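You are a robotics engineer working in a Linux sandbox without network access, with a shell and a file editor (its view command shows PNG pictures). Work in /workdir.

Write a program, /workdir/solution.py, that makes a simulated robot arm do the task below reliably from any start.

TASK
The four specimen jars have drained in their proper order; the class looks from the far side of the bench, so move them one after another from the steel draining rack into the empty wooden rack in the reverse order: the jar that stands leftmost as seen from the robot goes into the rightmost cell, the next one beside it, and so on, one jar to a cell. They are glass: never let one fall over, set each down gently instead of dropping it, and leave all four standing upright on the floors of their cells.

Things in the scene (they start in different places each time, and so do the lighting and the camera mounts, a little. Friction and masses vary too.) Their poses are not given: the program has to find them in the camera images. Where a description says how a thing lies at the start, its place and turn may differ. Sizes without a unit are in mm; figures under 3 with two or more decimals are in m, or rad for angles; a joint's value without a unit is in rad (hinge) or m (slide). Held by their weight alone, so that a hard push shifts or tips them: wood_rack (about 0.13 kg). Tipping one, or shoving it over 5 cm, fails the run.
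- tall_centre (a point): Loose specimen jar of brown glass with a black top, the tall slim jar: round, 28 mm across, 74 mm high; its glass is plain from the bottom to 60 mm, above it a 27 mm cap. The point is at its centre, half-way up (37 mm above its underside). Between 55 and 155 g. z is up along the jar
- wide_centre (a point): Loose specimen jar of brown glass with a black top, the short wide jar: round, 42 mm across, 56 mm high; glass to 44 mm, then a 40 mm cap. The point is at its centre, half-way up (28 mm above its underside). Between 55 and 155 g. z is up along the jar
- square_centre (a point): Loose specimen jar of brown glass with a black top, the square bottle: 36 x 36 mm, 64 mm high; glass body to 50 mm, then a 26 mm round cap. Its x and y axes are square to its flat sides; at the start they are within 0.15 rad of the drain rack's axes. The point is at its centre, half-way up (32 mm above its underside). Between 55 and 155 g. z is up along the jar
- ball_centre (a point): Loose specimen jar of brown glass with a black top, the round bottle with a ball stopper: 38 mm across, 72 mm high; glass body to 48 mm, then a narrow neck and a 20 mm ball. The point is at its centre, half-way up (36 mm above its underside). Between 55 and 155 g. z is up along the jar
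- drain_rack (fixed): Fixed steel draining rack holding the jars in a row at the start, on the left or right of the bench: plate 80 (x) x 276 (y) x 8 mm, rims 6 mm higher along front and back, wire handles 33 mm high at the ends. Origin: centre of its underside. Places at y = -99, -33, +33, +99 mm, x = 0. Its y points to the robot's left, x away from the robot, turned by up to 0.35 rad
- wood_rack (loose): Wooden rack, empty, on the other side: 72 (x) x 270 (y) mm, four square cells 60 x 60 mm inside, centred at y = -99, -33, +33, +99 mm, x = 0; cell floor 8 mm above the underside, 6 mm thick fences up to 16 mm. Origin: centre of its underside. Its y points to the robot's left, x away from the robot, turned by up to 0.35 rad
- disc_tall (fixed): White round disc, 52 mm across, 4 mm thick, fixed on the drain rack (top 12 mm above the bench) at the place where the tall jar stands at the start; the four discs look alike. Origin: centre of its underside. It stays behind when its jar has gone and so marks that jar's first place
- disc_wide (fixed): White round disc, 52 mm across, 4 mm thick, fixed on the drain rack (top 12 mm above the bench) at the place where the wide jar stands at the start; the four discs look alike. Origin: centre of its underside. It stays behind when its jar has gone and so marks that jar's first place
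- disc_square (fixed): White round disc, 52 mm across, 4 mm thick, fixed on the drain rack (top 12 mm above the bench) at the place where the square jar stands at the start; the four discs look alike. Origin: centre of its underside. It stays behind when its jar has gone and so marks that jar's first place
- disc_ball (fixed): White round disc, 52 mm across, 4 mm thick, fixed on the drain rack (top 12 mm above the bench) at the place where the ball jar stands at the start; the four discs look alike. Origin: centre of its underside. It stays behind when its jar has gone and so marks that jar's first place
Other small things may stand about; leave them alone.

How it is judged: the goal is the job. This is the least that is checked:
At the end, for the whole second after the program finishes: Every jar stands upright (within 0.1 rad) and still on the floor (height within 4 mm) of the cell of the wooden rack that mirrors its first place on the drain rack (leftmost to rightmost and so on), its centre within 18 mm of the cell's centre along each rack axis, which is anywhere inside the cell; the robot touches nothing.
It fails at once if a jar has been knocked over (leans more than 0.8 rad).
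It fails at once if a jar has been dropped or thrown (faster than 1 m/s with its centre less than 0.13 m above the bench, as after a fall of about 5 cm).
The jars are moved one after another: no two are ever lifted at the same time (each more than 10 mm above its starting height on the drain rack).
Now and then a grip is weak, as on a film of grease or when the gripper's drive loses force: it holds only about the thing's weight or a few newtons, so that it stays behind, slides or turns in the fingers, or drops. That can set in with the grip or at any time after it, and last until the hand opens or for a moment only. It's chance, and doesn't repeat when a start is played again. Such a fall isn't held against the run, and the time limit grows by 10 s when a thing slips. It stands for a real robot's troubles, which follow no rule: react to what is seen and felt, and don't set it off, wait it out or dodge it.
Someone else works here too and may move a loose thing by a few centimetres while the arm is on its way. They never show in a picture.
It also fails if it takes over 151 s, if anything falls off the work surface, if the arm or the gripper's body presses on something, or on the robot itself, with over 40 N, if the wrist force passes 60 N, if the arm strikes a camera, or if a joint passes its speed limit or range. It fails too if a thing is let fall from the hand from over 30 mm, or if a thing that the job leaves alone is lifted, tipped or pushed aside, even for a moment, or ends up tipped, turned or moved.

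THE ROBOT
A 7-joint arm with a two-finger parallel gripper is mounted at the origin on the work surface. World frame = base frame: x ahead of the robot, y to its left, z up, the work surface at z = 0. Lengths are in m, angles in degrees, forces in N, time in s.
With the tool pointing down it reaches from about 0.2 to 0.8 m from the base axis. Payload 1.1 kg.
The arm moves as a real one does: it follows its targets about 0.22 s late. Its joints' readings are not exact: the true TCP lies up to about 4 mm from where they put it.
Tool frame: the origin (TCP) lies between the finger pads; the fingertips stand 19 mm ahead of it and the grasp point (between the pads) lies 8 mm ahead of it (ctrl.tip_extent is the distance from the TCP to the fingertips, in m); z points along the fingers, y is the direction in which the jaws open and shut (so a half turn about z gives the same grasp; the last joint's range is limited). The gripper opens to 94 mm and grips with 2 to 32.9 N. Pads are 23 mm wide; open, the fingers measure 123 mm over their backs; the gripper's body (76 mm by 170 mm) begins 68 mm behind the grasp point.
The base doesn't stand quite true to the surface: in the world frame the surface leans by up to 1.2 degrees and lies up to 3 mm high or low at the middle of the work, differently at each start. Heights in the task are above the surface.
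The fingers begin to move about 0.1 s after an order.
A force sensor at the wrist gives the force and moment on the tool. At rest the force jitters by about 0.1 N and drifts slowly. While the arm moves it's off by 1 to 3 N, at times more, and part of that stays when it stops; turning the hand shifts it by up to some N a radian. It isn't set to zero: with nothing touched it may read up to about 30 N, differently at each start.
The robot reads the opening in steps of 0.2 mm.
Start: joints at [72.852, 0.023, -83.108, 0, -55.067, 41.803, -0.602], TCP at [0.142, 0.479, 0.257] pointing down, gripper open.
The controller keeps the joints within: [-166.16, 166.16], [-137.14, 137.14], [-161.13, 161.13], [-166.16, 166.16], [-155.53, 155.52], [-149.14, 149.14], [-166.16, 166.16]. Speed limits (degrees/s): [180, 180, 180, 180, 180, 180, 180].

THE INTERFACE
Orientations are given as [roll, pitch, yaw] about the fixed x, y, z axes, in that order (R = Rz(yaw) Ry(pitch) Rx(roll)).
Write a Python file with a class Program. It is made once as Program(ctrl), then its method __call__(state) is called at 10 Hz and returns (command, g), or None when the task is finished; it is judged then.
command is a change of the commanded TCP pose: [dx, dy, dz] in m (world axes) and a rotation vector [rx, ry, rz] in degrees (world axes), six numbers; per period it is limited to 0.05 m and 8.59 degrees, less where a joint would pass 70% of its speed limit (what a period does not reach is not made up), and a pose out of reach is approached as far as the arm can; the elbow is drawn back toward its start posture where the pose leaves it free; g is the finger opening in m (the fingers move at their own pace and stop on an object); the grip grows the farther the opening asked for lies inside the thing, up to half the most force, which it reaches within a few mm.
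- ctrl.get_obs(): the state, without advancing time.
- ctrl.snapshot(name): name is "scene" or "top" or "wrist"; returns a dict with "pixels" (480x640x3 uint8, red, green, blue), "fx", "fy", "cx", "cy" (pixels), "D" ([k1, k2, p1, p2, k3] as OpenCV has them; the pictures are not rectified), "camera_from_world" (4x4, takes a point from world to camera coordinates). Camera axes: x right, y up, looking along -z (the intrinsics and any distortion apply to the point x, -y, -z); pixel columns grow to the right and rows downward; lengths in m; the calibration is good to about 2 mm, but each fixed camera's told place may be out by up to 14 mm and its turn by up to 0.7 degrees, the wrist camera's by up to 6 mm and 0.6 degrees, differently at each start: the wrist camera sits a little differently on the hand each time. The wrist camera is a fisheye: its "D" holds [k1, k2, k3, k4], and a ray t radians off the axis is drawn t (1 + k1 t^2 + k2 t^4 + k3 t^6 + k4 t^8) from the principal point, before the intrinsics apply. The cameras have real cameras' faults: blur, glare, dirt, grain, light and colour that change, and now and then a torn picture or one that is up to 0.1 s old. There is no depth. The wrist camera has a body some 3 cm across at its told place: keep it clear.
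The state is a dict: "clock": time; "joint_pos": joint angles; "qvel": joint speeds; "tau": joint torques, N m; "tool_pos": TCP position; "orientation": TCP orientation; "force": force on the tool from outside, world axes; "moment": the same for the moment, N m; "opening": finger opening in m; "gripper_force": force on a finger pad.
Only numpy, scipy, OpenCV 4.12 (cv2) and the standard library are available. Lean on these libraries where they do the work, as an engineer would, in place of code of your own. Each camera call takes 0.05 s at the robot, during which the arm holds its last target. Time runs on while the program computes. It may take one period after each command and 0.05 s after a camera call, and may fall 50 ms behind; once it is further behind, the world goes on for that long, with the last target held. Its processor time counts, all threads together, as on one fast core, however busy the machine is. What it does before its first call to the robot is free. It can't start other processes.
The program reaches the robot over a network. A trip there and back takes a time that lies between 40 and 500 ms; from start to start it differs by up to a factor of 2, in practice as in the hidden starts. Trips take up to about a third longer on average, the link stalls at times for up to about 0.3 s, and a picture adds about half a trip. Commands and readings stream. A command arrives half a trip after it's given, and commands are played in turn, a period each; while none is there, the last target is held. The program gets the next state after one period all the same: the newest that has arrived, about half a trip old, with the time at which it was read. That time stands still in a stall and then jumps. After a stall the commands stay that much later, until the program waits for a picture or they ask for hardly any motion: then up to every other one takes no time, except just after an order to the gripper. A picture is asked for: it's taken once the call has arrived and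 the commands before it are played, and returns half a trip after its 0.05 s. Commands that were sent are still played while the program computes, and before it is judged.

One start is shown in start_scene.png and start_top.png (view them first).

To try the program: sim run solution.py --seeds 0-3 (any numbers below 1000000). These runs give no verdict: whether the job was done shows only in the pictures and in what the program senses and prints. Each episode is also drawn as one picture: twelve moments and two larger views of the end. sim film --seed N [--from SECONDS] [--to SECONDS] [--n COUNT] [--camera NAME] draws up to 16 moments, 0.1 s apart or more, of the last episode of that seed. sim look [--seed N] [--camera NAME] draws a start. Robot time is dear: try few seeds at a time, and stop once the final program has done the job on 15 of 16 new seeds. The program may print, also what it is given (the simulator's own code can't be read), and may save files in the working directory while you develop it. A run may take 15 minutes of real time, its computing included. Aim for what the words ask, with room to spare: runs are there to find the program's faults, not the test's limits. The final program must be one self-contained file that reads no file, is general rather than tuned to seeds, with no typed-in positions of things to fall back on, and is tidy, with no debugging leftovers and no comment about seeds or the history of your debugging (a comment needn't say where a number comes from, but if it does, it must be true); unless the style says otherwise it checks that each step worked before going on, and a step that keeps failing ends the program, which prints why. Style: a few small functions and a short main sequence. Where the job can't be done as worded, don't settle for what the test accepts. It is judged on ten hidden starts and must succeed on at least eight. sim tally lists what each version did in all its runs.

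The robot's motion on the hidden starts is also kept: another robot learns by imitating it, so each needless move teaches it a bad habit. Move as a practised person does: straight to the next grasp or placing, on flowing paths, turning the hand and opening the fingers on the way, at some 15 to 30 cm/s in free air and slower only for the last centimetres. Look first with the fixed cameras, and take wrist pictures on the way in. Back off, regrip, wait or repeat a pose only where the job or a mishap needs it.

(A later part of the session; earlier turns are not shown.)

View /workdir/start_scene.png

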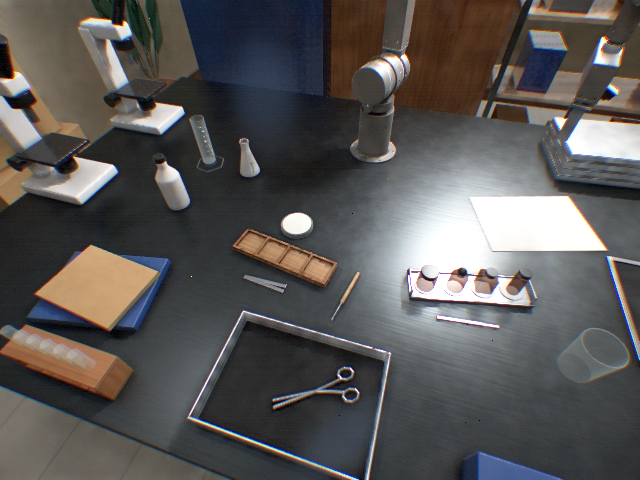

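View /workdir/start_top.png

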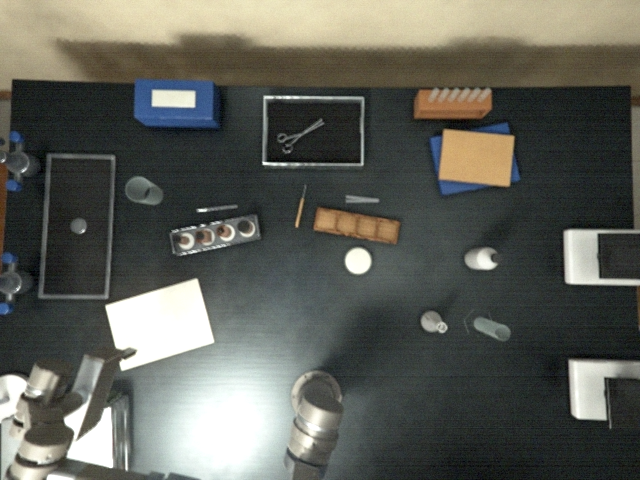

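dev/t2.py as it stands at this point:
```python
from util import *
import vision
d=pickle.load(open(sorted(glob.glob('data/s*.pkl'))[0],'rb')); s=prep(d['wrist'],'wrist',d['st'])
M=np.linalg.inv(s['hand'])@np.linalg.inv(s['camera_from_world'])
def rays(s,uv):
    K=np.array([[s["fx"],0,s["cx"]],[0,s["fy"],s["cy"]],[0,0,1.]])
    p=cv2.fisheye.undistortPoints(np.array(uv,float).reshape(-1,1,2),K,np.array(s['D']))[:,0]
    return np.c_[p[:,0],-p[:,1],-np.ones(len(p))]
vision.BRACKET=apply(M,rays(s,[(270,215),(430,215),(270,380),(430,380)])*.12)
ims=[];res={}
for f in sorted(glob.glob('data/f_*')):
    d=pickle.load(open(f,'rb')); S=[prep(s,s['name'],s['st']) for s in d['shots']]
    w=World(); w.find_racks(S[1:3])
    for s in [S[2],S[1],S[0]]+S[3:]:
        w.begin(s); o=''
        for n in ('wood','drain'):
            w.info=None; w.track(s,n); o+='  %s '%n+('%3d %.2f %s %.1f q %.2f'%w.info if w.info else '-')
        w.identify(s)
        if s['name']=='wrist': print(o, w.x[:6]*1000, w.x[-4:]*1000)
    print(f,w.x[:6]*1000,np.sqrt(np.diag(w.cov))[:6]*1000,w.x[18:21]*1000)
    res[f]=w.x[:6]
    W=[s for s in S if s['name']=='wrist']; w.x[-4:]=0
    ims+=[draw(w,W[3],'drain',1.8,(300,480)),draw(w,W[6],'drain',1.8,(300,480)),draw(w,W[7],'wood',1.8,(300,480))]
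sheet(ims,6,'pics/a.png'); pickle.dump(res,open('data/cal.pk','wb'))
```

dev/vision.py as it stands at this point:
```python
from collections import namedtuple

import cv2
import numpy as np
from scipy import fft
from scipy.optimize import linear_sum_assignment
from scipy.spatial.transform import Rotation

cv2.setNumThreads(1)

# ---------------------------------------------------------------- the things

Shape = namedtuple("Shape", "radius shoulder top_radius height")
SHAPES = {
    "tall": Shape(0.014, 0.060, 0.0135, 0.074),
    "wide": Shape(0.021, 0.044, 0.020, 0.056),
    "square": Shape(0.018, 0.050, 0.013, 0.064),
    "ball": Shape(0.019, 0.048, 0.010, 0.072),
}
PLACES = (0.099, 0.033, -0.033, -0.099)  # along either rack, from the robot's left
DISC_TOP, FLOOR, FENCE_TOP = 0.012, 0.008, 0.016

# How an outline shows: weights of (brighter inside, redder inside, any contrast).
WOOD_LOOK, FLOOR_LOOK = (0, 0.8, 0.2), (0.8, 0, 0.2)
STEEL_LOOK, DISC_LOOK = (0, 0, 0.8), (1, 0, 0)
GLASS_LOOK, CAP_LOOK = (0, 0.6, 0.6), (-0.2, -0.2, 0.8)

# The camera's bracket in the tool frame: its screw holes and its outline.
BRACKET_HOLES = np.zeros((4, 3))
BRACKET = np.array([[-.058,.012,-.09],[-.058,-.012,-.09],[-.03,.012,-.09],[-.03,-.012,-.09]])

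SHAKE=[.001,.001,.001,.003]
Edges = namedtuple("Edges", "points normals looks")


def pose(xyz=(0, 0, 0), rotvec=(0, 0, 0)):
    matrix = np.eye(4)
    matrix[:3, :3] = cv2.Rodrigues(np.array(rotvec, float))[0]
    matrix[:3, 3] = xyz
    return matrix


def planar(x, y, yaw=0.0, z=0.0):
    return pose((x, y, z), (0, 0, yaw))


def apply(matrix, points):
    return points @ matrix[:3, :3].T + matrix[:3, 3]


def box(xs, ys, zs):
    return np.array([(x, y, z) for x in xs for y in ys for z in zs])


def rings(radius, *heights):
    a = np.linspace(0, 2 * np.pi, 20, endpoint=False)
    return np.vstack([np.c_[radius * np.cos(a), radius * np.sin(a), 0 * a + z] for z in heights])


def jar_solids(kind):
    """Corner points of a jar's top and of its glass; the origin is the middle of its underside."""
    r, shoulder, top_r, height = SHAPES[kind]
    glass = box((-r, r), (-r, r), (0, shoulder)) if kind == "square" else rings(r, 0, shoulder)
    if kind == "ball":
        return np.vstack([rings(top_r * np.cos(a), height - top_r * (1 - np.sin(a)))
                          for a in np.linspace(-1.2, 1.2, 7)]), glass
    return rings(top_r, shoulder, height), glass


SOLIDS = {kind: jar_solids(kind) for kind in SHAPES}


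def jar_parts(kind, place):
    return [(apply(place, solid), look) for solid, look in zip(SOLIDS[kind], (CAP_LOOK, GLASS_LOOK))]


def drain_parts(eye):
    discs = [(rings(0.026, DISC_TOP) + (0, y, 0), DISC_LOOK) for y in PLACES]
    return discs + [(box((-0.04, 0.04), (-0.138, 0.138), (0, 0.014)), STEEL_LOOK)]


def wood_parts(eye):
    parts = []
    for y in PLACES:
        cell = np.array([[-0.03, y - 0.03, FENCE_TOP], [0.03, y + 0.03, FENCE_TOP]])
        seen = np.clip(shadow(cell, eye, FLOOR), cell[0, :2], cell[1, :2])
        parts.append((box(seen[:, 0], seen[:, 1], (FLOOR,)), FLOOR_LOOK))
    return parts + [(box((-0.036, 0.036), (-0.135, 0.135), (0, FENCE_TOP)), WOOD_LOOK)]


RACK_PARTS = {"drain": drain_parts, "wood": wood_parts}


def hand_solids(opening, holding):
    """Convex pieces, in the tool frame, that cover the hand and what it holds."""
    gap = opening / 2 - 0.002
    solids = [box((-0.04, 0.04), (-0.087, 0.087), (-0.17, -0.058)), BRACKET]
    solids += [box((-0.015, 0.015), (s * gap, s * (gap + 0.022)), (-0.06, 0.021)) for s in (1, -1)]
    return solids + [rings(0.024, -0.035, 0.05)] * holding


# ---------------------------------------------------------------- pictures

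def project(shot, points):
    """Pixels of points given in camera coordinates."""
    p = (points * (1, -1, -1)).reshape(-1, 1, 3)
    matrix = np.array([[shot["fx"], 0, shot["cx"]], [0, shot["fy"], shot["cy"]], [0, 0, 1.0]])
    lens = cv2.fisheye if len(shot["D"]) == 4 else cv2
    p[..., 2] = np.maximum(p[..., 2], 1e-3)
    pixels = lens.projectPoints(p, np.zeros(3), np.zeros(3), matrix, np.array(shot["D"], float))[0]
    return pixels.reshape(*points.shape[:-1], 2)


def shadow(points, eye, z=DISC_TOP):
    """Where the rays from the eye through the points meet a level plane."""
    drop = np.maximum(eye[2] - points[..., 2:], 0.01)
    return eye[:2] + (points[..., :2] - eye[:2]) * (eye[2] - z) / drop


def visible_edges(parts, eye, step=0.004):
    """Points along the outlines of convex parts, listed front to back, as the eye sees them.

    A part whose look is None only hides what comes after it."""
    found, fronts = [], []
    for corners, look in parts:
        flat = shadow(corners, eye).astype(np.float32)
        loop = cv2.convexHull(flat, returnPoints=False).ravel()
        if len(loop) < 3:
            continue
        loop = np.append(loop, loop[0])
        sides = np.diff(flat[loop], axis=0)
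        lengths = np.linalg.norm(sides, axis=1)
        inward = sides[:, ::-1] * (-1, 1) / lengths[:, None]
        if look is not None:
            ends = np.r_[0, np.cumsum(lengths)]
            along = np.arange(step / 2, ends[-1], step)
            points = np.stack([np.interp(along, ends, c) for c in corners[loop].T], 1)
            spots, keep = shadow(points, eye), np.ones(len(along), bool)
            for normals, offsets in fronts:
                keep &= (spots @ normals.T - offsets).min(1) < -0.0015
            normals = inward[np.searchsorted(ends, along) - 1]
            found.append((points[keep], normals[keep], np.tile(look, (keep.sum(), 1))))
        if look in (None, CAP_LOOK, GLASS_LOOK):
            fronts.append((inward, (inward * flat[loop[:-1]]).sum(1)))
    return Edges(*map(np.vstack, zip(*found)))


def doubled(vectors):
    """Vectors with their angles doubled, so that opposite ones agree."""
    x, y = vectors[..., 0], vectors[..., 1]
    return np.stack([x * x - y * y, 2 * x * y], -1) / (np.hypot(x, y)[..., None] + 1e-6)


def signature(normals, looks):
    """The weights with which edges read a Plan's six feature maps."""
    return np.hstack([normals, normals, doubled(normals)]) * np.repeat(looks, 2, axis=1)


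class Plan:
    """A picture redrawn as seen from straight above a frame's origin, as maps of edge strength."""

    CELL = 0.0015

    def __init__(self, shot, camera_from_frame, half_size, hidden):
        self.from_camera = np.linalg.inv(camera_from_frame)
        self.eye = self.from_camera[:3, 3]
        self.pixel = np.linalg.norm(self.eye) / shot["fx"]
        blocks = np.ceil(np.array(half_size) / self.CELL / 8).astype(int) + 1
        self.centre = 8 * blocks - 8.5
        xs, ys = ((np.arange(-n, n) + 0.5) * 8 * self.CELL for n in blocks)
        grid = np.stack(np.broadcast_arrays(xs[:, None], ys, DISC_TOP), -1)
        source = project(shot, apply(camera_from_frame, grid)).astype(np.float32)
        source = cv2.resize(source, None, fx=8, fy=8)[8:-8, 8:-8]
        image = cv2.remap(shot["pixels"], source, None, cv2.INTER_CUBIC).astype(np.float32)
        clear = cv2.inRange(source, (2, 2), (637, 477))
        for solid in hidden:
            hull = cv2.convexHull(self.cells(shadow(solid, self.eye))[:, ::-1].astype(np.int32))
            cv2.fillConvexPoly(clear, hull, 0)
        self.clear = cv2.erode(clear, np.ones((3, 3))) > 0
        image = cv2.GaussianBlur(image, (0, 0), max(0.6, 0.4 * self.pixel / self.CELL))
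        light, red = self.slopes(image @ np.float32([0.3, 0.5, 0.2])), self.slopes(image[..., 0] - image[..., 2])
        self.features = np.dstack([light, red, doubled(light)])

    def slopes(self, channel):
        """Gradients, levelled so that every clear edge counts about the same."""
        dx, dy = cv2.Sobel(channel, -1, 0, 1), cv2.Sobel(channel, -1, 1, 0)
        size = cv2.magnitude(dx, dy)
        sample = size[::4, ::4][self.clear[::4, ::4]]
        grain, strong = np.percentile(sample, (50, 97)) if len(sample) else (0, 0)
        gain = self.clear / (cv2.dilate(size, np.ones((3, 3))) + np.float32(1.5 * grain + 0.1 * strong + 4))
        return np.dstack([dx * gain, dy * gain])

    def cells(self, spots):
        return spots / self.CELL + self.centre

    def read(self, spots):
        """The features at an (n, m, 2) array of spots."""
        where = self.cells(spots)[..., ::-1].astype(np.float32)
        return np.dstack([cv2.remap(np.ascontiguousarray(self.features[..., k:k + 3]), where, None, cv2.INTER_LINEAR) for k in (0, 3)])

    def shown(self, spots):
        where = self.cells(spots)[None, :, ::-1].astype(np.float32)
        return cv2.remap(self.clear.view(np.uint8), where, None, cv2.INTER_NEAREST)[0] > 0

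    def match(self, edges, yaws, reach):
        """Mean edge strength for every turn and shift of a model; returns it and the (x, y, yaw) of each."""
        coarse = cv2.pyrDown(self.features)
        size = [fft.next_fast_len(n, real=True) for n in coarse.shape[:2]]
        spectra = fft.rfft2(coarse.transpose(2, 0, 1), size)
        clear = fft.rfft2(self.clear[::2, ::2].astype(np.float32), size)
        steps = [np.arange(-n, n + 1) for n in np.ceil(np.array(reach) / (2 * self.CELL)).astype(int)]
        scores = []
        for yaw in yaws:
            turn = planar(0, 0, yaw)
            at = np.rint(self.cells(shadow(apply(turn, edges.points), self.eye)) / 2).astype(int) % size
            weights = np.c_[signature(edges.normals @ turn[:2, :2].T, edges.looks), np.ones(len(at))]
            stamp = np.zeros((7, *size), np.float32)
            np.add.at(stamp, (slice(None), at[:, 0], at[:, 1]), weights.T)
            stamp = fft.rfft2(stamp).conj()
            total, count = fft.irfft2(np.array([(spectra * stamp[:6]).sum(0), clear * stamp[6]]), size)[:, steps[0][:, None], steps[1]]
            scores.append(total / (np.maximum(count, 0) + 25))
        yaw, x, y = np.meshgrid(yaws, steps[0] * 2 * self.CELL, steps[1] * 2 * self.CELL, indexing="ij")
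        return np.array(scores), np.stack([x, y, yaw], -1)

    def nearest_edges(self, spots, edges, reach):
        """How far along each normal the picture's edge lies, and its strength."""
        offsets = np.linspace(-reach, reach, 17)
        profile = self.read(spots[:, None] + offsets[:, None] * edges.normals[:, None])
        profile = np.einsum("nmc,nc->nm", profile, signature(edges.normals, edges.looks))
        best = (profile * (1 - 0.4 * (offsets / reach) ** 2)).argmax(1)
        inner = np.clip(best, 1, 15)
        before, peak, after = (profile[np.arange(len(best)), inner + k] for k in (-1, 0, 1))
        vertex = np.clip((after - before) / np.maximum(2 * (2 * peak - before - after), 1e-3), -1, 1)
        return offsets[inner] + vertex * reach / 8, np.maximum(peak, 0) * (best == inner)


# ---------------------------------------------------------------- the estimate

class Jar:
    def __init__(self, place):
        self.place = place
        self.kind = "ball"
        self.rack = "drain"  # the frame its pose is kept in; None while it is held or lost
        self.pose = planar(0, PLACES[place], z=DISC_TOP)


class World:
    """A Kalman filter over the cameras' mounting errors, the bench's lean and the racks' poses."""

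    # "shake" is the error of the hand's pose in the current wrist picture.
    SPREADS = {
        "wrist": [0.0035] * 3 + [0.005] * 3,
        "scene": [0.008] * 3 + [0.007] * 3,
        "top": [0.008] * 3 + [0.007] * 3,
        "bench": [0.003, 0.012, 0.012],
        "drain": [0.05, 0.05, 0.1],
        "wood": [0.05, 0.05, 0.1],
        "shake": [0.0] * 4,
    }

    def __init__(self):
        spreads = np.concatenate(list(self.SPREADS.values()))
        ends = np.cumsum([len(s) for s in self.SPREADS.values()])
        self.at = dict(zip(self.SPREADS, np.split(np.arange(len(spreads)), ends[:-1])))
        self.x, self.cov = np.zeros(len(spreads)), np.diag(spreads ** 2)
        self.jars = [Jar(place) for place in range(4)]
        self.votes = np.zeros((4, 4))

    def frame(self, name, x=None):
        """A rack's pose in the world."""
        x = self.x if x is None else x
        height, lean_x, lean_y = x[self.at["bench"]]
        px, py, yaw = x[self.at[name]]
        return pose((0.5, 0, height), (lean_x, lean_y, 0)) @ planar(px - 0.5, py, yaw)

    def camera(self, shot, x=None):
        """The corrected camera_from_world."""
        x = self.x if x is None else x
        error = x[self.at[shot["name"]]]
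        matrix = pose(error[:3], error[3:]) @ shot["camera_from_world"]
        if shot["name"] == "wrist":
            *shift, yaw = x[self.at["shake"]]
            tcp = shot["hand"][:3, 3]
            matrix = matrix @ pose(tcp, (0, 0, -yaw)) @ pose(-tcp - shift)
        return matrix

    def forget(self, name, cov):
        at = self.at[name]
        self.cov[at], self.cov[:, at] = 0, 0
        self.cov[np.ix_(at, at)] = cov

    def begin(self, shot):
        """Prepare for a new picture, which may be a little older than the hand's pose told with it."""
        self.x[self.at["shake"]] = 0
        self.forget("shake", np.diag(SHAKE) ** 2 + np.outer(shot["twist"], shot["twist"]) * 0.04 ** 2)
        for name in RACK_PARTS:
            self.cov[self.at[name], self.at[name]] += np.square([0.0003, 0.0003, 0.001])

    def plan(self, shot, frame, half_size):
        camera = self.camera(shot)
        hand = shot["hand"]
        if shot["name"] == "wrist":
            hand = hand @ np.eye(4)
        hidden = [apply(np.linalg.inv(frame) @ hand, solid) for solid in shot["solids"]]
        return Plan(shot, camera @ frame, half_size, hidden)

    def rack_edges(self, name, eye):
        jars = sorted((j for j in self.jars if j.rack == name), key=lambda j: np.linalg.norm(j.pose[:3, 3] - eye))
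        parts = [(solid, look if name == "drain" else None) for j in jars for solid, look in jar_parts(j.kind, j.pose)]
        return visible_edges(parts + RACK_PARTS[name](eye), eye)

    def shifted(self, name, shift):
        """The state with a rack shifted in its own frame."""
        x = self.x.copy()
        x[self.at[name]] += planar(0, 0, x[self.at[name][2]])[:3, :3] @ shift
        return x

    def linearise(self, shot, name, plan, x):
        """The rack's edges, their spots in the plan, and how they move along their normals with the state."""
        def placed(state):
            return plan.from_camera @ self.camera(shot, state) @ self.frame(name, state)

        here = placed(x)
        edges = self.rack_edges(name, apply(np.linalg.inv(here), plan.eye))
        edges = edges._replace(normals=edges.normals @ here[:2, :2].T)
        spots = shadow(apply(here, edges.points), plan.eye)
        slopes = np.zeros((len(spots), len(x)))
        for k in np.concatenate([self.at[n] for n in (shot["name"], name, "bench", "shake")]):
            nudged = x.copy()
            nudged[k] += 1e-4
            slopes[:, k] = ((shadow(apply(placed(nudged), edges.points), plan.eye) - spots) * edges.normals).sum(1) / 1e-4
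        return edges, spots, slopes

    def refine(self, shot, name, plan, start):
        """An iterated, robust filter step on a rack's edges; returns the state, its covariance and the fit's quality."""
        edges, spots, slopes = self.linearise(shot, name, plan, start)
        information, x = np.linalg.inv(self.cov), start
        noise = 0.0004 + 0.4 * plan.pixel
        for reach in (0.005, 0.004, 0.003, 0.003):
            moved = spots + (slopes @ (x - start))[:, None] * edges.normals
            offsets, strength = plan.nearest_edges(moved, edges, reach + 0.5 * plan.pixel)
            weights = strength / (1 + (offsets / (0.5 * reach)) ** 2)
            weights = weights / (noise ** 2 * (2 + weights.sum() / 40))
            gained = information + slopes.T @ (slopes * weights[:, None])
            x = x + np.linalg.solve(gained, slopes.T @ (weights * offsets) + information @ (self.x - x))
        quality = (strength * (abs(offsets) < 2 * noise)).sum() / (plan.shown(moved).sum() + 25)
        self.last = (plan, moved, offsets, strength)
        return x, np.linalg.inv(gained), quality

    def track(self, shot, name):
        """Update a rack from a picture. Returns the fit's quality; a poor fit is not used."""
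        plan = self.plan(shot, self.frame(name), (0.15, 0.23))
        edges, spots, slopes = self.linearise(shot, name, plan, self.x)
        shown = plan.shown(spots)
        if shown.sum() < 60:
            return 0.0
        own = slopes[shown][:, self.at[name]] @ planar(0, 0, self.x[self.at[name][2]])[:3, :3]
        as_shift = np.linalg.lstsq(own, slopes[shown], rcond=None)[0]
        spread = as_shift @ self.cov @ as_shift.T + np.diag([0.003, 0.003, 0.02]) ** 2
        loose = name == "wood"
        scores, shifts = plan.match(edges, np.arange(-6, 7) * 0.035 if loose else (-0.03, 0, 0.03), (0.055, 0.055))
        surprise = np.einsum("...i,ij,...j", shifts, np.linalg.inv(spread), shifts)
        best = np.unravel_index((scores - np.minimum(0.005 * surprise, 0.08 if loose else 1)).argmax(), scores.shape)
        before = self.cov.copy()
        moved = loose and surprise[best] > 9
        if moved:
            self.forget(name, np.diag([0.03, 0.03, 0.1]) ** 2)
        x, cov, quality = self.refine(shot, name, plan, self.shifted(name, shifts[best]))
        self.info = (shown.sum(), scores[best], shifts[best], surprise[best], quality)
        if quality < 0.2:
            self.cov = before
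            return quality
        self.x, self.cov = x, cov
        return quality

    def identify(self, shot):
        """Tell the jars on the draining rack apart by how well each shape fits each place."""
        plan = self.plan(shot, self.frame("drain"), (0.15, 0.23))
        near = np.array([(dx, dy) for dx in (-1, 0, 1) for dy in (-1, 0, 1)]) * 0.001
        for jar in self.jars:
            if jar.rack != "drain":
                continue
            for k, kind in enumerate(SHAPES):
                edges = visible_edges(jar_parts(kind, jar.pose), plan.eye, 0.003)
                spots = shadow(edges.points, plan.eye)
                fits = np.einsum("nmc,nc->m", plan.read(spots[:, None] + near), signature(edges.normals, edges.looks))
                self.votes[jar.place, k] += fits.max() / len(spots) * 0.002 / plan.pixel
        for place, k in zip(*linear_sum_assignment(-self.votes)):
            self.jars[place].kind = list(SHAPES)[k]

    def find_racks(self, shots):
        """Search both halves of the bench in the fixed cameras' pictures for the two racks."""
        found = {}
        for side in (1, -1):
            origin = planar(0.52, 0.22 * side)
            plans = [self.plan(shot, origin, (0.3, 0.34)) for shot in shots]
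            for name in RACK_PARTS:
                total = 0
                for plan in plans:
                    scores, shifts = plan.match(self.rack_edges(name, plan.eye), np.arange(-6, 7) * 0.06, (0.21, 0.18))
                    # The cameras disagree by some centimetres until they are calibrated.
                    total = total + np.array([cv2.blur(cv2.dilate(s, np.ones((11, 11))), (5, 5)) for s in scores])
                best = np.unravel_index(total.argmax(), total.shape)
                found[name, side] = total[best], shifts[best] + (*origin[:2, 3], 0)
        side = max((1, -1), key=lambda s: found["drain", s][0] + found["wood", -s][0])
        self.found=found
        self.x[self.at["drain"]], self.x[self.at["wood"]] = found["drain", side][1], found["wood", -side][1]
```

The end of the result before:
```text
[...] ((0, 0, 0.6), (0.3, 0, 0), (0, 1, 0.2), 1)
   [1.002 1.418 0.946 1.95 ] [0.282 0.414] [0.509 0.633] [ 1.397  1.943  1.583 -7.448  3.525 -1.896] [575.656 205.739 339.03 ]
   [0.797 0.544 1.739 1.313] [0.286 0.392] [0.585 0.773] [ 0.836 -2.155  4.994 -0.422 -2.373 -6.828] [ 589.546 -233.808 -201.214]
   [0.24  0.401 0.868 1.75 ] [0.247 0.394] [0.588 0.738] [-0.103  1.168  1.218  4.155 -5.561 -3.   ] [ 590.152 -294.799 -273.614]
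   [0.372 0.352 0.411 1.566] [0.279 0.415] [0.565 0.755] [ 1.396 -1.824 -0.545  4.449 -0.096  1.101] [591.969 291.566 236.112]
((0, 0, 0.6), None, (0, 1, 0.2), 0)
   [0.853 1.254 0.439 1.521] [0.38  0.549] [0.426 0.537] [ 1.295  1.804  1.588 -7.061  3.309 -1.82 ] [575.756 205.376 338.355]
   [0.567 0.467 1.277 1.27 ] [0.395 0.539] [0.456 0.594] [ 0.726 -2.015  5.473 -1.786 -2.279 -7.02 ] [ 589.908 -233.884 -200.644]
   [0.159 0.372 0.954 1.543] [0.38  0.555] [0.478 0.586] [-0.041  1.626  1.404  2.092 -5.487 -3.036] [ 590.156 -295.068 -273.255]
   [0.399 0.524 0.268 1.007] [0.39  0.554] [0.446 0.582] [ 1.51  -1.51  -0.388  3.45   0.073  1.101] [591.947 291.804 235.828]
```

```bash
cd /workdir; cat > dev/t6.py <<'E'
exec(open('dev/t2.py').read().split('ims=[]')[0])
from scipy.optimize import least_squares
from scipy.ndimage import map_coordinates
cal=pickle.load(open('data/cal.pk','rb'))
S=[];known=[]
for f in sorted(glob.glob('data/f_*')):
    S.append(pickle.load(open(f,'rb'))['shots'][0]); known.append(cal[f])
for f in sorted(glob.glob('data/s*')): S.append(pickle.load(open(f,'rb'))['wrist'])
base=np.array([[325,264],[398,263.5],[324,338],[398,335.]]);c=base.mean(0)
obs=[];ims=[]
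for s in S:
    g=np.log(s['pixels'].astype(np.float32).mean(2)+10)
    r=cv2.GaussianBlur(g,(0,0),5)-cv2.GaussianBlur(g,(0,0),2.5)
    best=None
    for k in np.arange(.85,1.2,.02):
        off=np.rint((base-c)*k+c).astype(int); rd=cv2.dilate(np.minimum(r,.3),np.ones((3,3)))
        sc=sum(rd[y-40:y+41,x-40:x+41] for x,y in off); i,j=np.unravel_index(sc.argmax(),sc.shape)
        if best is None or sc.max()>best[0]: best=(sc.max(),off+[j-40,i-40])
    pts=[]
    for x,y in best[1]:
        w=r[y-4:y+5,x-4:x+5]; w=np.maximum(w-.7*w.max(),0); yy,xx=np.mgrid[-4:5,-4:5]
        pts.append([x+(w*xx).sum()/w.sum(),y+(w*yy).sum()/w.sum()])
    obs.append(pts)
obs=np.array(obs);Mi=np.linalg.inv(M)
def res(p):
    H=p[:12].reshape(4,3);E=p[12:].reshape(-1,6);o=[]
    for k,e in enumerate(E):
        o.append((project(s,apply(pose(e[:3],e[3:])@Mi,H))-obs[k]).ravel()/.5)
        o.append((e-known[k])/[.0007,.001,.0025,.002,.002,.003] if k<4 else e/([.003]*3+[.005]*3))
    return np.concatenate(o)
H0=apply(M,rays(s,base)*.05)
r=least_squares(res,np.r_[H0.ravel(),np.zeros(6*len(S))],x_scale=1e-3)
H=r.x[:12].reshape(4,3);E=r.x[12:].reshape(-1,6)
print(H*1000);print(E*1000);print(np.array(known)*1000);print(E.mean(0)*1000,E.std(0)*1000,np.abs(r.fun.reshape(-1,14)[:,:8]).max(1)*.5)
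# outline corners on the holes' plane
c=H.mean(0);n=np.linalg.svd(H-c)[2][2]
e=E[0];T=np.linalg.inv(pose(e[:3],e[3:])@Mi)
R=rays(s,[(299,239),(419,239),(299,390),(419,388)])@T[:3,:3].T
print((T[:3,3]+R*((c-T[:3,3])@n/(R@n))[:,None])*1000)
E
export OMP_NUM_THREADS=1 OPENBLAS_NUM_THREADS=1; python3 dev/t6.py
```

```text
[[ -62.167    8.893 -116.212]
 [ -62.176    3.522 -116.238]
 [ -57.379    8.912 -118.547]
 [ -57.379    3.537 -118.559]]
[[ 0.946  0.317  0.85  -7.682  3.76  -2.734]
 [ 0.815 -0.555  1.565 -1.587 -1.638 -6.995]
 [ 0.498  0.46   0.756  3.725 -5.548 -2.495]
 [ 0.781 -0.556 -0.541  4.327 -0.11   1.844]
 [ 0.836 -1.136 -0.027  0.348 -0.039 -1.785]
 [ 0.91   0.066  0.876  0.    -0.281 -0.44 ]
 [ 1.406 -0.94   0.697 -0.339 -0.927  0.217]
 [-0.701 -0.643  0.37  -0.347  1.012  2.26 ]
 [ 1.299  1.737 -0.288  0.237 -0.229 -1.026]
 [ 1.326 -0.153  1.793 -0.363  0.722  5.471]
 [ 0.633  1.083 -1.118  0.214  0.114  2.908]
 [-0.035  0.176  0.784 -0.06   0.707  3.149]
 [-0.139 -0.349  0.771  0.056 -0.196 -2.141]
 [ 0.936 -1.104 -0.653  0.044 -0.676 -1.509]
 [ 1.31  -0.063  1.348  0.46   0.41  -1.144]
 [-0.535 -0.701 -1.161 -0.302  0.664  3.264]
 [ 0.731  0.502  1.565 -0.104 -0.366 -0.831]
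 [ 1.596 -0.206  1.348  0.16  -1.271 -6.872]
 [ 1.33  -0.835  0.393 -0.063 -0.407 -2.013]
 [-0.971  0.4    1.497  0.261  0.626 -0.65 ]]
[[ 1.462  1.936  1.832 -7.559  3.741 -1.769]
 [ 0.817 -1.993  5.414 -1.587 -1.642 -7.327]
 [-0.084  1.225  1.406  3.732 -5.495 -2.975]
 [ 1.385 -1.737 -0.481  4.231 -0.16   1.281]]
[ 0.649 -0.125  0.541 -0.051 -0.184 -0.576] [0.726 0.722 0.883 2.18  1.634 3.07 ] [0.3   0.391 0.408 0.304 0.399 0.189 0.453 0.338 0.273 0.498 0.357 0.177 0.247 0.226 0.343 0.476 0.099 0.89  0.399 0.474]
[[ -63.891   10.855 -115.371]
 [ -63.938    1.468 -115.385]
 [ -53.517   10.836 -120.411]
 [ -53.035    1.367 -120.682]]
```

```bash
cd /workdir; python3 - <<'E'
s=open('dev/t6.py').read()
s=s.replace("[.003]*3+[.005]*3","[.1]*3+[.005]*3").replace("    return np.concatenate(o)","    o.append(np.r_[E[:,:3].mean(0)/.0008,np.zeros(11)])\n    return np.concatenate(o)").replace('*.05)','*.07)').replace("[.0007,.001,.0025,.002,.002,.003]","[.0005,.0007,.002,.002,.002,.003]")
open('dev/t6.py','w').write(s)
E
export OMP_NUM_THREADS=1 OPENBLAS_NUM_THREADS=1; python3 dev/t6.py
```

```text
[[-46.183   7.917 -74.076]
 [-46.212 -10.584 -74.162]
 [-29.682   7.981 -82.108]
 [-29.68  -10.538 -82.143]]
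[[ 1.475  1.293  1.724 -7.9    3.663 -2.75 ]
 [ 1.021 -1.717  4.179 -1.548 -1.847 -6.876]
 [-0.041  1.745  1.345  4.04  -5.522 -2.42 ]
 [ 0.946 -1.709 -3.021  4.288  0.264  1.653]
 [ 1.111 -3.726 -1.321  0.35  -0.069 -1.781]
 [ 1.365  0.416  1.793 -0.042 -0.3   -0.437]
 [ 3.073 -3.053  1.176 -0.337 -0.925  0.221]
 [-4.192 -2.036  0.048 -0.361  0.905  2.266]
 [ 2.706  6.179 -2.226  0.095 -0.241 -1.026]
 [ 2.797 -0.349  4.958 -0.384  0.731  5.475]
 [ 0.409  3.916 -5.087  0.098  0.06   2.91 ]
 [-1.896  0.788  1.476 -0.107  0.639  3.153]
 [-2.252 -1.012  1.431  0.033 -0.268 -2.137]
 [ 1.454 -3.617 -3.483  0.037 -0.71  -1.504]
 [ 2.742 -0.028  3.423  0.426  0.419 -1.141]
 [-3.622 -2.237 -5.234 -0.331  0.551  3.273]
 [ 0.747  1.918  4.169 -0.161 -0.387 -0.828]
 [ 3.731 -0.51   3.419  0.131 -1.246 -6.87 ]
 [ 2.814 -2.687  0.127 -0.072 -0.409 -2.01 ]
 [-5.122  1.569  3.933  0.212  0.518 -0.648]]
[[ 1.462  1.936  1.832 -7.559  3.741 -1.769]
 [ 0.817 -1.993  5.414 -1.587 -1.642 -7.327]
 [-0.084  1.225  1.406  3.732 -5.495 -2.975]
 [ 1.385 -1.737 -0.481  4.231 -0.16   1.281]]
[ 0.463 -0.243  0.641 -0.077 -0.209 -0.574] [2.503 2.489 3.041 2.24  1.62  3.05 ] [0.287 0.392 0.406 0.333 0.395 0.189 0.452 0.342 0.275 0.499 0.362 0.177 0.248 0.22  0.341 0.48  0.099 0.888 0.402 0.476 0.401]
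[[-52.116  14.667 -71.192]
 [-52.276 -17.656 -71.231]
 [-16.372  14.604 -88.521]
 [-14.706 -18.018 -89.445]]
```

```bash
cd /workdir; cat >> dev/t6.py <<'E'
ims=[]
for k in (7,19,15,11,14,2):
    e=E[k];T=pose(e[:3],e[3:])@Mi
    im=cv2.resize(cv2.normalize(S[k]['pixels'][240:370,170:490,::-1].astype(np.float32)**.6,None,0,255,cv2.NORM_MINMAX).astype(np.uint8),None,fx=3,fy=3,interpolation=cv2.INTER_CUBIC)
    for sg in (1,-1):
        for y in (.047,.0615):
          for x in (-.0115,.0115):
            for p in project(s,apply(T,np.array([[x,sg*y,z] for z in np.arange(.019,-.03,-.004)]))):
                cv2.circle(im,tuple(np.rint((p-[170,240]+.5)*3-.5).astype(int).tolist()),1,(0,0,255) if y<.05 else (0,255,255),-1)
    ims.append(im)
sheet(ims,2,'pics/a.png')
E
python3 dev/t6.py >/dev/null
```

View /workdir/pics/a.png

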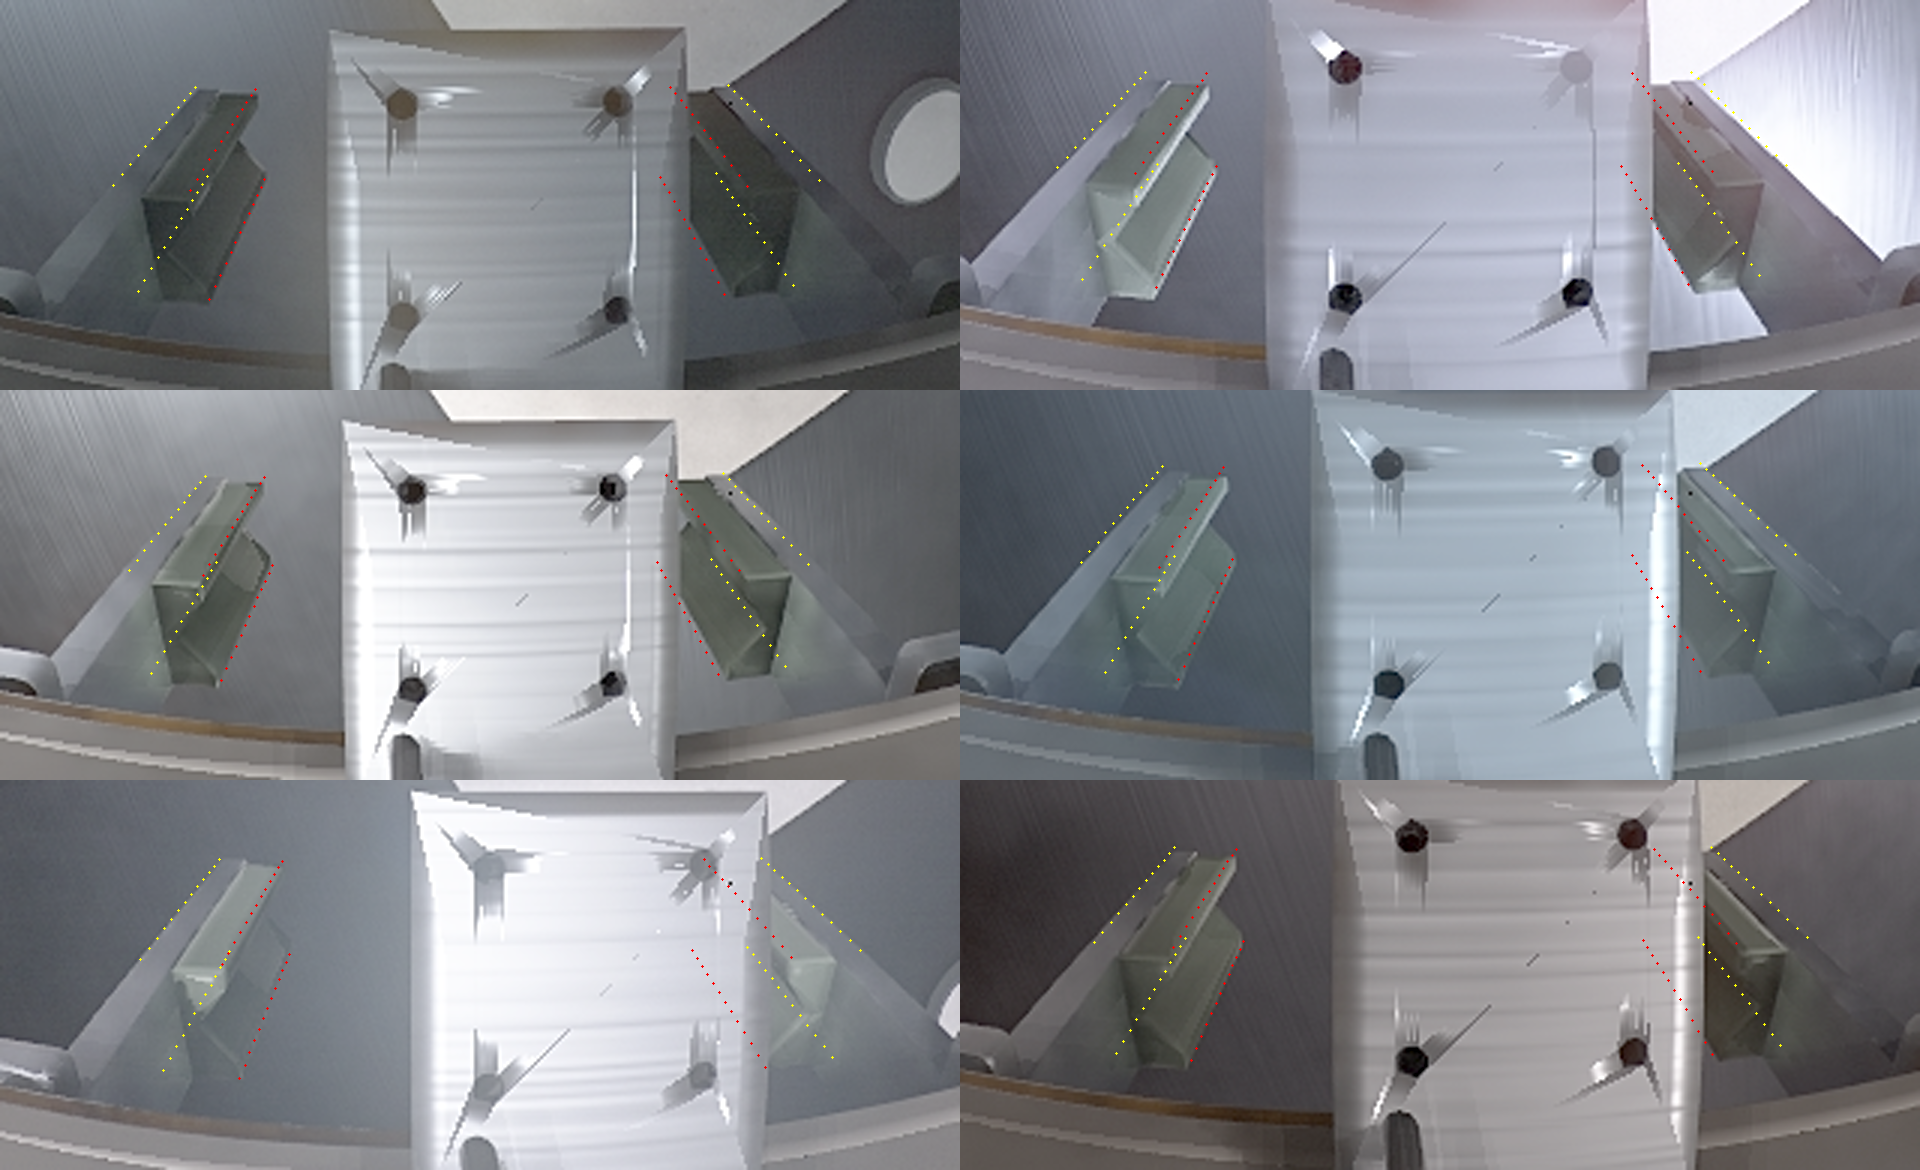

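```bash
cd /workdir; python3 - <<'E'
s=open('dev/vision.py').read()
def rep(a,b):
    global s
    assert a in s,a
    s=s.replace(a,b)
rep(s[s.index('WOOD_LOOK, FLOOR'):s.index('STEEL_LOOK, DISC')],'WOOD_LOOK, FENCE_LOOK = (0, 1, 0.2), (0, 0, 0.6)\n')
rep(s[s.index('BRACKET_HOLES ='):s.index('Edges = ')],'''BRACKET_HOLES = np.array([[-46.2, 7.9, -74.1], [-46.2, -10.6, -74.1], [-29.7, 7.9, -82.1], [-29.7, -10.6, -82.1]]) / 1000
BRACKET = np.array([[-53, 16, -71], [-53, -19, -71], [-15, 16, -89], [-15, -19, -89]]) / 1000

''')
rep(s[s.index('def wood_parts'):s.index('RACK_PARTS')],'''def wood_parts():
    cells = [(box((-0.03, 0.03), (y - 0.03, y + 0.03), (FENCE_TOP,)), FENCE_LOOK) for y in PLACES]
    return cells + [(box((-0.036, 0.036), (-0.135, 0.135), (0, FENCE_TOP)), WOOD_LOOK)]


''')
rep('def drain_parts(eye)','def drain_parts()'); rep('{"drain": drain_parts, "wood": wood_parts}','{"drain": drain_parts(), "wood": wood_parts()}'); rep('RACK_PARTS[name](eye)','RACK_PARTS[name]')
rep('np.diag(SHAKE)','np.diag([0.001, 0.001, 0.001, 0.003])')
rep('''            hand = hand @ np.eye(4)
''','''            hand = np.linalg.inv(camera) @ self.mounted(shot) @ hand
''')
rep('''        error = x[self.at[shot["name"]]]
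        matrix = pose(error[:3], error[3:]) @ shot["camera_from_world"]
''','''        matrix = self.mounted(shot, x)
''')
rep('''    def camera(self''','''    def mounted(self, shot, x=None):
        """camera_from_world, corrected for the camera's mounting error."""
        error = (self.x if x is None else x)[self.at[shot["name"]]]
        return pose(error[:3], error[3:]) @ shot["camera_from_world"]

    def camera(self''')
rep('''    def identify(self''','''    def calibrate_wrist(self, shot):
        """Measure how the wrist camera sits on the hand from the dark holes in its bracket."""
        grey = np.log(shot["pixels"].astype(np.float32).mean(2) + 10)
        dark = cv2.GaussianBlur(grey, (0, 0), 5) - cv2.GaussianBlur(grey, (0, 0), 2.5)
        holes = apply(shot["camera_from_world"] @ shot["hand"], BRACKET_HOLES)
        shifts = box(np.arange(-14, 15) / 2000, np.arange(-14, 15) / 2000, np.arange(-7, 8) / 1000)
        tries = np.rint(project(shot, holes + shifts[:, None])).astype(int)
        darkness = cv2.dilate(np.minimum(dark, 0.2), np.ones((3, 3)))[tries[..., 1], tries[..., 0]]
        best = darkness.sum(1).argmax()
        plain = darkness[best] > 0.04
        if plain.sum() < 3:
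            return False
        seen = []
        for u, v in tries[best, plain]:
            patch = dark[v - 4:v + 5, u - 4:u + 5]
            seen.append(np.add(ndimage.center_of_mass(np.maximum(patch - 0.7 * patch.max(), 0))[::-1], (u - 4, v - 4)))

        def misfit(error):
            pixels = project(shot, apply(pose(error[:3], error[3:]), holes[plain]))
            return np.r_[(pixels - seen).ravel(), error / self.SPREADS["wrist"]]

        fit = least_squares(misfit, np.r_[shifts[best], 0, 0, 0], x_scale=0.001)
        if abs(fit.fun).max() > 3:
            return False
        self.x[self.at["wrist"]] = fit.x
        self.forget("wrist", np.linalg.inv(fit.jac.T @ fit.jac) + np.diag([0.0005] * 3 + [0] * 3) ** 2)
        return True

    def check_jar(self, shot, jar):
        plan = self.plan(shot, self.frame(jar.rack) @ jar.pose, (0.17, 0.17))
        edges = visible_edges(jar_parts(jar.kind, np.eye(4)), plan.eye, 0.003)
        scores, shifts = plan.match(edges, (0,), (0.06, 0.06))
        near = np.linalg.norm(shifts[..., :2], axis=-1) < 0.005
        best = np.unravel_index(scores.argmax(), scores.shape)
        self.info = (plan.shown(shadow(edges.points, plan.eye)).mean(), scores[near].max(), scores[~near].max(), shifts[best])

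    def identify(self''')
rep('from scipy import fft','from scipy import fft, ndimage'); rep('import linear_sum_assignment','import least_squares, linear_sum_assignment')
s+='''

# ---------------------------------------------------------------- motion

PERIOD, ARM_LAG = 0.1, 0.22
SPEED, CLIMB_SPEED, ACCELERATION = 0.27, 0.2, 0.7
TURN_SPEED, TURN_ACCELERATION = 1.0, 3.0
CORNER = 0.04  # size of the rounded corners between rising, crossing and descending
GRIP_HEIGHT = 0.037  # of the TCP above a jar's underside
FINGERTIPS = 0.019
OPEN = 0.08
HAND_DOWN = planar(0, 0, -np.pi / 2) @ pose(rotvec=(np.pi, 0, 0))  # the jaws close across the row


class Failure(Exception):
    pass


def steer(velocity, offset, speed, acceleration, arrival=0.0):
    """The next velocity on the way to a goal: speed up, cruise, and brake in time."""
    distance = np.linalg.norm(offset)
    change = acceleration * PERIOD
    braking = np.sqrt(arrival ** 2 + change ** 2 / 4 + 2 * acceleration * distance) - change / 2
    wanted = offset * min(speed, braking, distance / PERIOD) / max(distance, 1e-9)
    excess = np.linalg.norm(wanted - velocity)
    limit = change * (1.5 if wanted @ velocity < velocity @ velocity else 1)
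    return velocity + (wanted - velocity) * min(1, limit / max(excess, 1e-9))


class Arm:
    """Keeps the commanded pose and moves it smoothly. Its generators yield one command per period."""

    def __init__(self, ctrl, state):
        self.ctrl, self.state = ctrl, state
        self.target = self.measured()
        self.velocity, self.spin = np.zeros(3), np.zeros(3)
        self.opening = OPEN
        self.holding = False
        self.tool_from_camera = None

    def measured(self):
        return pose(self.state["tool_pos"], Rotation.from_euler("xyz", self.state["orientation"], True).as_rotvec())

    def offset(self, goal):
        """Shift and turn from the commanded pose to a goal."""
        return goal[:3, 3] - self.target[:3, 3], cv2.Rodrigues(goal[:3, :3] @ self.target[:3, :3].T)[0].ravel()

    def advance(self):
        shift, turn = self.velocity * PERIOD, self.spin * PERIOD
        self.target[:3, 3] += shift
        self.target[:3, :3] = pose(rotvec=turn)[:3, :3] @ self.target[:3, :3]
        return np.r_[shift, np.degrees(turn)], self.opening

    def toward(self, shift, turn, climb_speed=CLIMB_SPEED, arrival=0.0):
        self.velocity[:2] = steer(self.velocity[:2], shift[:2], SPEED, ACCELERATION)
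        self.velocity[2:] = steer(self.velocity[2:], shift[2:], climb_speed, ACCELERATION, arrival)
        self.spin = steer(self.spin, turn, TURN_SPEED, TURN_ACCELERATION)
        return self.advance()

    def hold(self):
        self.velocity[:], self.spin[:] = 0, 0
        return self.advance()

    def picture(self, name):
        """A snapshot, with the hand's pose, motion and shape at that moment."""
        shot = dict(self.ctrl.snapshot(name), name=name)
        shot["camera_from_world"] = np.array(shot["camera_from_world"], float)
        self.state = self.ctrl.get_obs()
        hand = self.measured()
        if name == "wrist":
            if self.tool_from_camera is None:
                self.tool_from_camera = np.linalg.inv(shot["camera_from_world"] @ hand)
            hand = np.linalg.inv(self.tool_from_camera @ shot["camera_from_world"])
        shift, turn = self.offset(hand)
        return dict(shot, hand=hand, twist=np.r_[shift, turn[2]] / ARM_LAG,
                    solids=hand_solids(self.state["opening"], self.holding))


class Program:
    def __init__(self, ctrl):
        self.ctrl, self.arm, self.world = ctrl, None, World()
        self.steps = self.run()

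    def __call__(self, state):
        if self.arm is None:
            self.arm = Arm(self.ctrl, state)
        self.arm.state = state
        try:
            return next(self.steps, None)
        except Failure as failure:
            print("Stopped:", failure)
            return None

    def note(self, *a):
        pass

    def look(self, name, racks, jar=None):
        shot = self.arm.picture(name)
        self.world.begin(shot)
        for rack in racks:
            self.world.info = None
            self.world.track(shot, rack)
            self.note(name, rack, self.world.info, self.world.x[self.world.at[rack]], shot["twist"], self.world.x[-4:])
        if jar:
            self.world.check_jar(shot, jar)
            self.note(name, "jar", jar.kind, self.world.info)
        return shot

    def survey(self):
        world = self.world
        shots = [self.arm.picture(name) for name in ("scene", "top", "wrist")]
        self.note("holes", world.calibrate_wrist(shots[2]), world.x[:6])
        world.find_racks(shots[:2])
        for shot in shots:
            world.begin(shot)
            for rack in RACK_PARTS:
                world.info = None
                world.track(shot, rack)
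                self.note(shot["name"], rack, world.info)
            world.identify(shot)

    def skyline(self, a, b):
        """Height of the highest thing near the line between two points."""
        top = 0.035
        for jar in self.world.jars:
            if jar.rack:
                p = (self.world.frame(jar.rack) @ jar.pose)[:3, 3]
                d = (b - a)[:2]
                t = np.clip((p - a)[:2] @ d / (d @ d + 1e-9), 0, 1)
                if np.linalg.norm((p - a)[:2] - t * d) < 0.085:
                    top = max(top, p[2] + SHAPES[jar.kind].height)
        return top

    def cross(self, goal, midway=None):
        """Rise, cross over everything in the way and begin to come down over the goal."""
        arm = self.arm
        start = arm.target[:3, 3].copy()
        below = GRIP_HEIGHT if arm.holding else FINGERTIPS
        height = self.skyline(start, goal()[:3, 3]) + below + 0.03
        while True:
            end = goal()
            hover = self.skyline(end[:3, 3], end[:3, 3]) + below + 0.012
            shift, turn = arm.offset(end)
            far, z = np.linalg.norm(shift[:2]), arm.target[2, 3]
            if far < 0.003 and z < hover + 0.003 and np.linalg.norm(turn) < 0.03:
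                return
            if midway and far < 0.07:
                midway, _ = None, midway()
                continue
            if far > CORNER:
                shift[2] = height - z
                if shift[2] > min(CORNER, 0.55 * (height - start[2])):
                    shift[:2], turn = 0, 0 * turn
                elif z > start[2] + 0.02:
                    arm.opening = 0.0 if arm.holding else OPEN
                climb = CLIMB_SPEED if shift[2] > 0 else np.clip(SPEED * -shift[2] / max(far - CORNER, 0.01), 0.02, CLIMB_SPEED)
                yield arm.toward(shift, turn, climb)
            else:
                shift[2] = hover - z
                yield arm.toward(shift, turn, arrival=0.1)

    def descend(self, goal, arrival=0.0):
        arm = self.arm
        while True:
            shift, turn = arm.offset(goal())
            if np.linalg.norm(shift) < 0.0003:
                return
            far = np.linalg.norm(shift[:2])
            if far > 0.008:
                shift[2] = 0
            yield arm.toward(shift, turn, np.clip(-3.5 * shift[2] + 0.02, 0.04, 0.16), arrival)

    def move_jar(self, jar):
        arm, world = self.arm, self.world
        grip = pose((0, 0, GRIP_HEIGHT)) @ HAND_DOWN
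        at_jar = lambda: world.frame(jar.rack) @ jar.pose @ grip
        cell = planar(0, PLACES[3 - jar.place], z=FLOOR)
        at_cell = lambda: world.frame("wood") @ cell @ grip
        self.note("fetch")
        yield from self.cross(at_jar, lambda: self.look("scene", ["drain"], jar))
        self.look("wrist", ["drain"], jar)
        self.note("descend")
        yield from self.descend(at_jar)
        yield arm.hold()
        self.note("close")
        arm.opening = 0.0
        yield arm.hold()
        self.look("wrist", ["drain", "wood"])
        for _ in range(20):
            yield arm.hold()
            if arm.state["gripper_force"] > 8:
                break
        self.note("carry", arm.state["opening"])
        arm.holding, jar.rack = True, None
        yield from self.cross(at_cell, lambda: self.look("scene", ["wood"]))
        self.look("wrist", ["wood"])
        self.note("lower")
        yield from self.descend(lambda: pose((0, 0, 0.003)) @ at_cell(), 0.02)
        rest = arm.state["force"][2]
        for _ in range(10):
            arm.velocity[:] = 0, 0, -0.01
            yield arm.advance()
            if arm.state["force"][2] > rest + 3:
                break
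        self.note("release", arm.offset(at_cell())[0])
        arm.opening = 2 * SHAPES[jar.kind].radius + 0.022
        yield arm.hold()
        arm.holding, jar.rack, jar.pose = False, "wood", cell
        self.look("wrist", ["wood"])
        while arm.state["opening"] < arm.opening - 0.008:
            yield arm.hold()

    def run(self):
        self.survey()
        for jar in self.world.jars:
            yield from self.move_jar(jar)
        up = pose((0, 0, 0.08)) @ self.arm.target
        while np.linalg.norm(self.arm.offset(up)[0]) > 0.001:
            yield self.arm.toward(*self.arm.offset(up))
        for _ in range(3):
            yield self.arm.hold()
'''
open('solution.py','w').write(s)
E
cat > dev/run.py <<'E'
import sys,pickle,time,os
sys.path.insert(0,'/workdir')
import numpy as np, solution
def fmt(a):
    if isinstance(a,np.ndarray): return '['+' '.join('%.1f'%(1000*v) for v in a.ravel())+']'
    if isinstance(a,(tuple,list)): return ' '.join(map(fmt,a))
    if isinstance(a,(float,np.floating)): return '%.3f'%a
    return str(a)
class Program(solution.Program):
    def __init__(s,ctrl):
        super().__init__(ctrl); s.log=[]; s.shots=[]; s.notes=[]
        pic=solution.Arm.picture
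        def picture(arm,name):
            x=pic(arm,name); s.shots.append(dict(x,st=arm.state,x=s.world.x.copy(),cov=s.world.cov.copy(),jars=[dict(j.__dict__) for j in s.world.jars])); return x
        solution.Arm.picture=picture
    def note(s,*a): s.notes.append('%.2f '%s.arm.state['clock']+fmt(a))
    def __call__(s,st):
        try: r=super().__call__(st)
        except Exception:
            import traceback; traceback.print_exc(file=sys.stdout); r=None
        s.log.append((st,r,s.arm.target.copy()))
        if len(s.log)==1: s.id='%d_%d'%tuple(abs(1000*s.shots[0]['camera_from_world'][:2,3]*10)); print('ID',s.id); 
        if r is None or len(s.log)%25==0 or os.path.exists('/nonexistent'):
            pickle.dump(dict(log=s.log,notes=s.notes),open('data/l_%s.pkl'%s.id,'wb')); open('data/n_%s.txt'%s.id,'w').write('\n'.join(s.notes)+'\n')
        while len(s.shots)>getattr(s,'saved',0):
            k=getattr(s,'saved',0); pickle.dump(s.shots[k],open('data/p_%s.pkl'%s.id,'ab' if k else 'wb')); s.saved=k+1
        return r
E
sim run dev/run.py --seeds 0-1; cat data/n_*
```

```text
seed 0: stopped at 151.01 s: out of time (151.01 s, 0.89 s of it while the program computed)
  peaks (forces smoothed over 0.04 s; joint_speed as a share of its limit): {'wrist_N': 0.87, 'joint_speed': 0.16}
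  printed:
    ID 1722_3212
seed 1: stopped at 151.01 s: out of time (151.01 s, 0.96 s of it while the program computed)
  peaks (forces smoothed over 0.04 s; joint_speed as a share of its limit): {'wrist_N': 0.68, 'joint_speed': 0.46}
  printed:
    ID 1405_3379
seed 0 drawn, picture: /workdir/pics/film_22_0.png
seed 1 drawn, picture: /workdir/pics/film_22_1.png
2 run
0.34 holes True [-4.6 -1.8 1.2 -0.3 0.9 0.5]
0.34 scene drain 532 0.283 [9.0 -9.0 30.0] 0.146 0.469
0.34 scene wood 416 0.409 [9.0 -12.0 0.0] 0.086 0.531
0.34 top drain 503 0.457 [-9.0 24.0 0.0] 2.764 0.617
0.34 top wood 412 0.521 [0.0 0.0 0.0] 0.000 0.569
0.34 wrist drain None
0.34 wrist wood 154 0.394 [6.0 -9.0 0.0] 1.475 0.486
0.34 fetch
0.32 holes True [2.5 -2.8 2.1 -0.5 -0.4 0.4]
0.32 scene drain 522 0.205 [-24.0 0.0 30.0] 0.297 0.388
0.32 scene wood 418 0.308 [0.0 6.0 0.0] 0.014 0.397
0.32 top drain 501 0.401 [21.0 12.0 0.0] 2.563 0.531
0.32 top wood 412 0.496 [-6.0 0.0 0.0] 1.862 0.535
0.32 wrist drain 190 0.326 [6.0 -9.0 0.0] 1.633 0.523
0.32 wrist wood None
0.32 fetch
```

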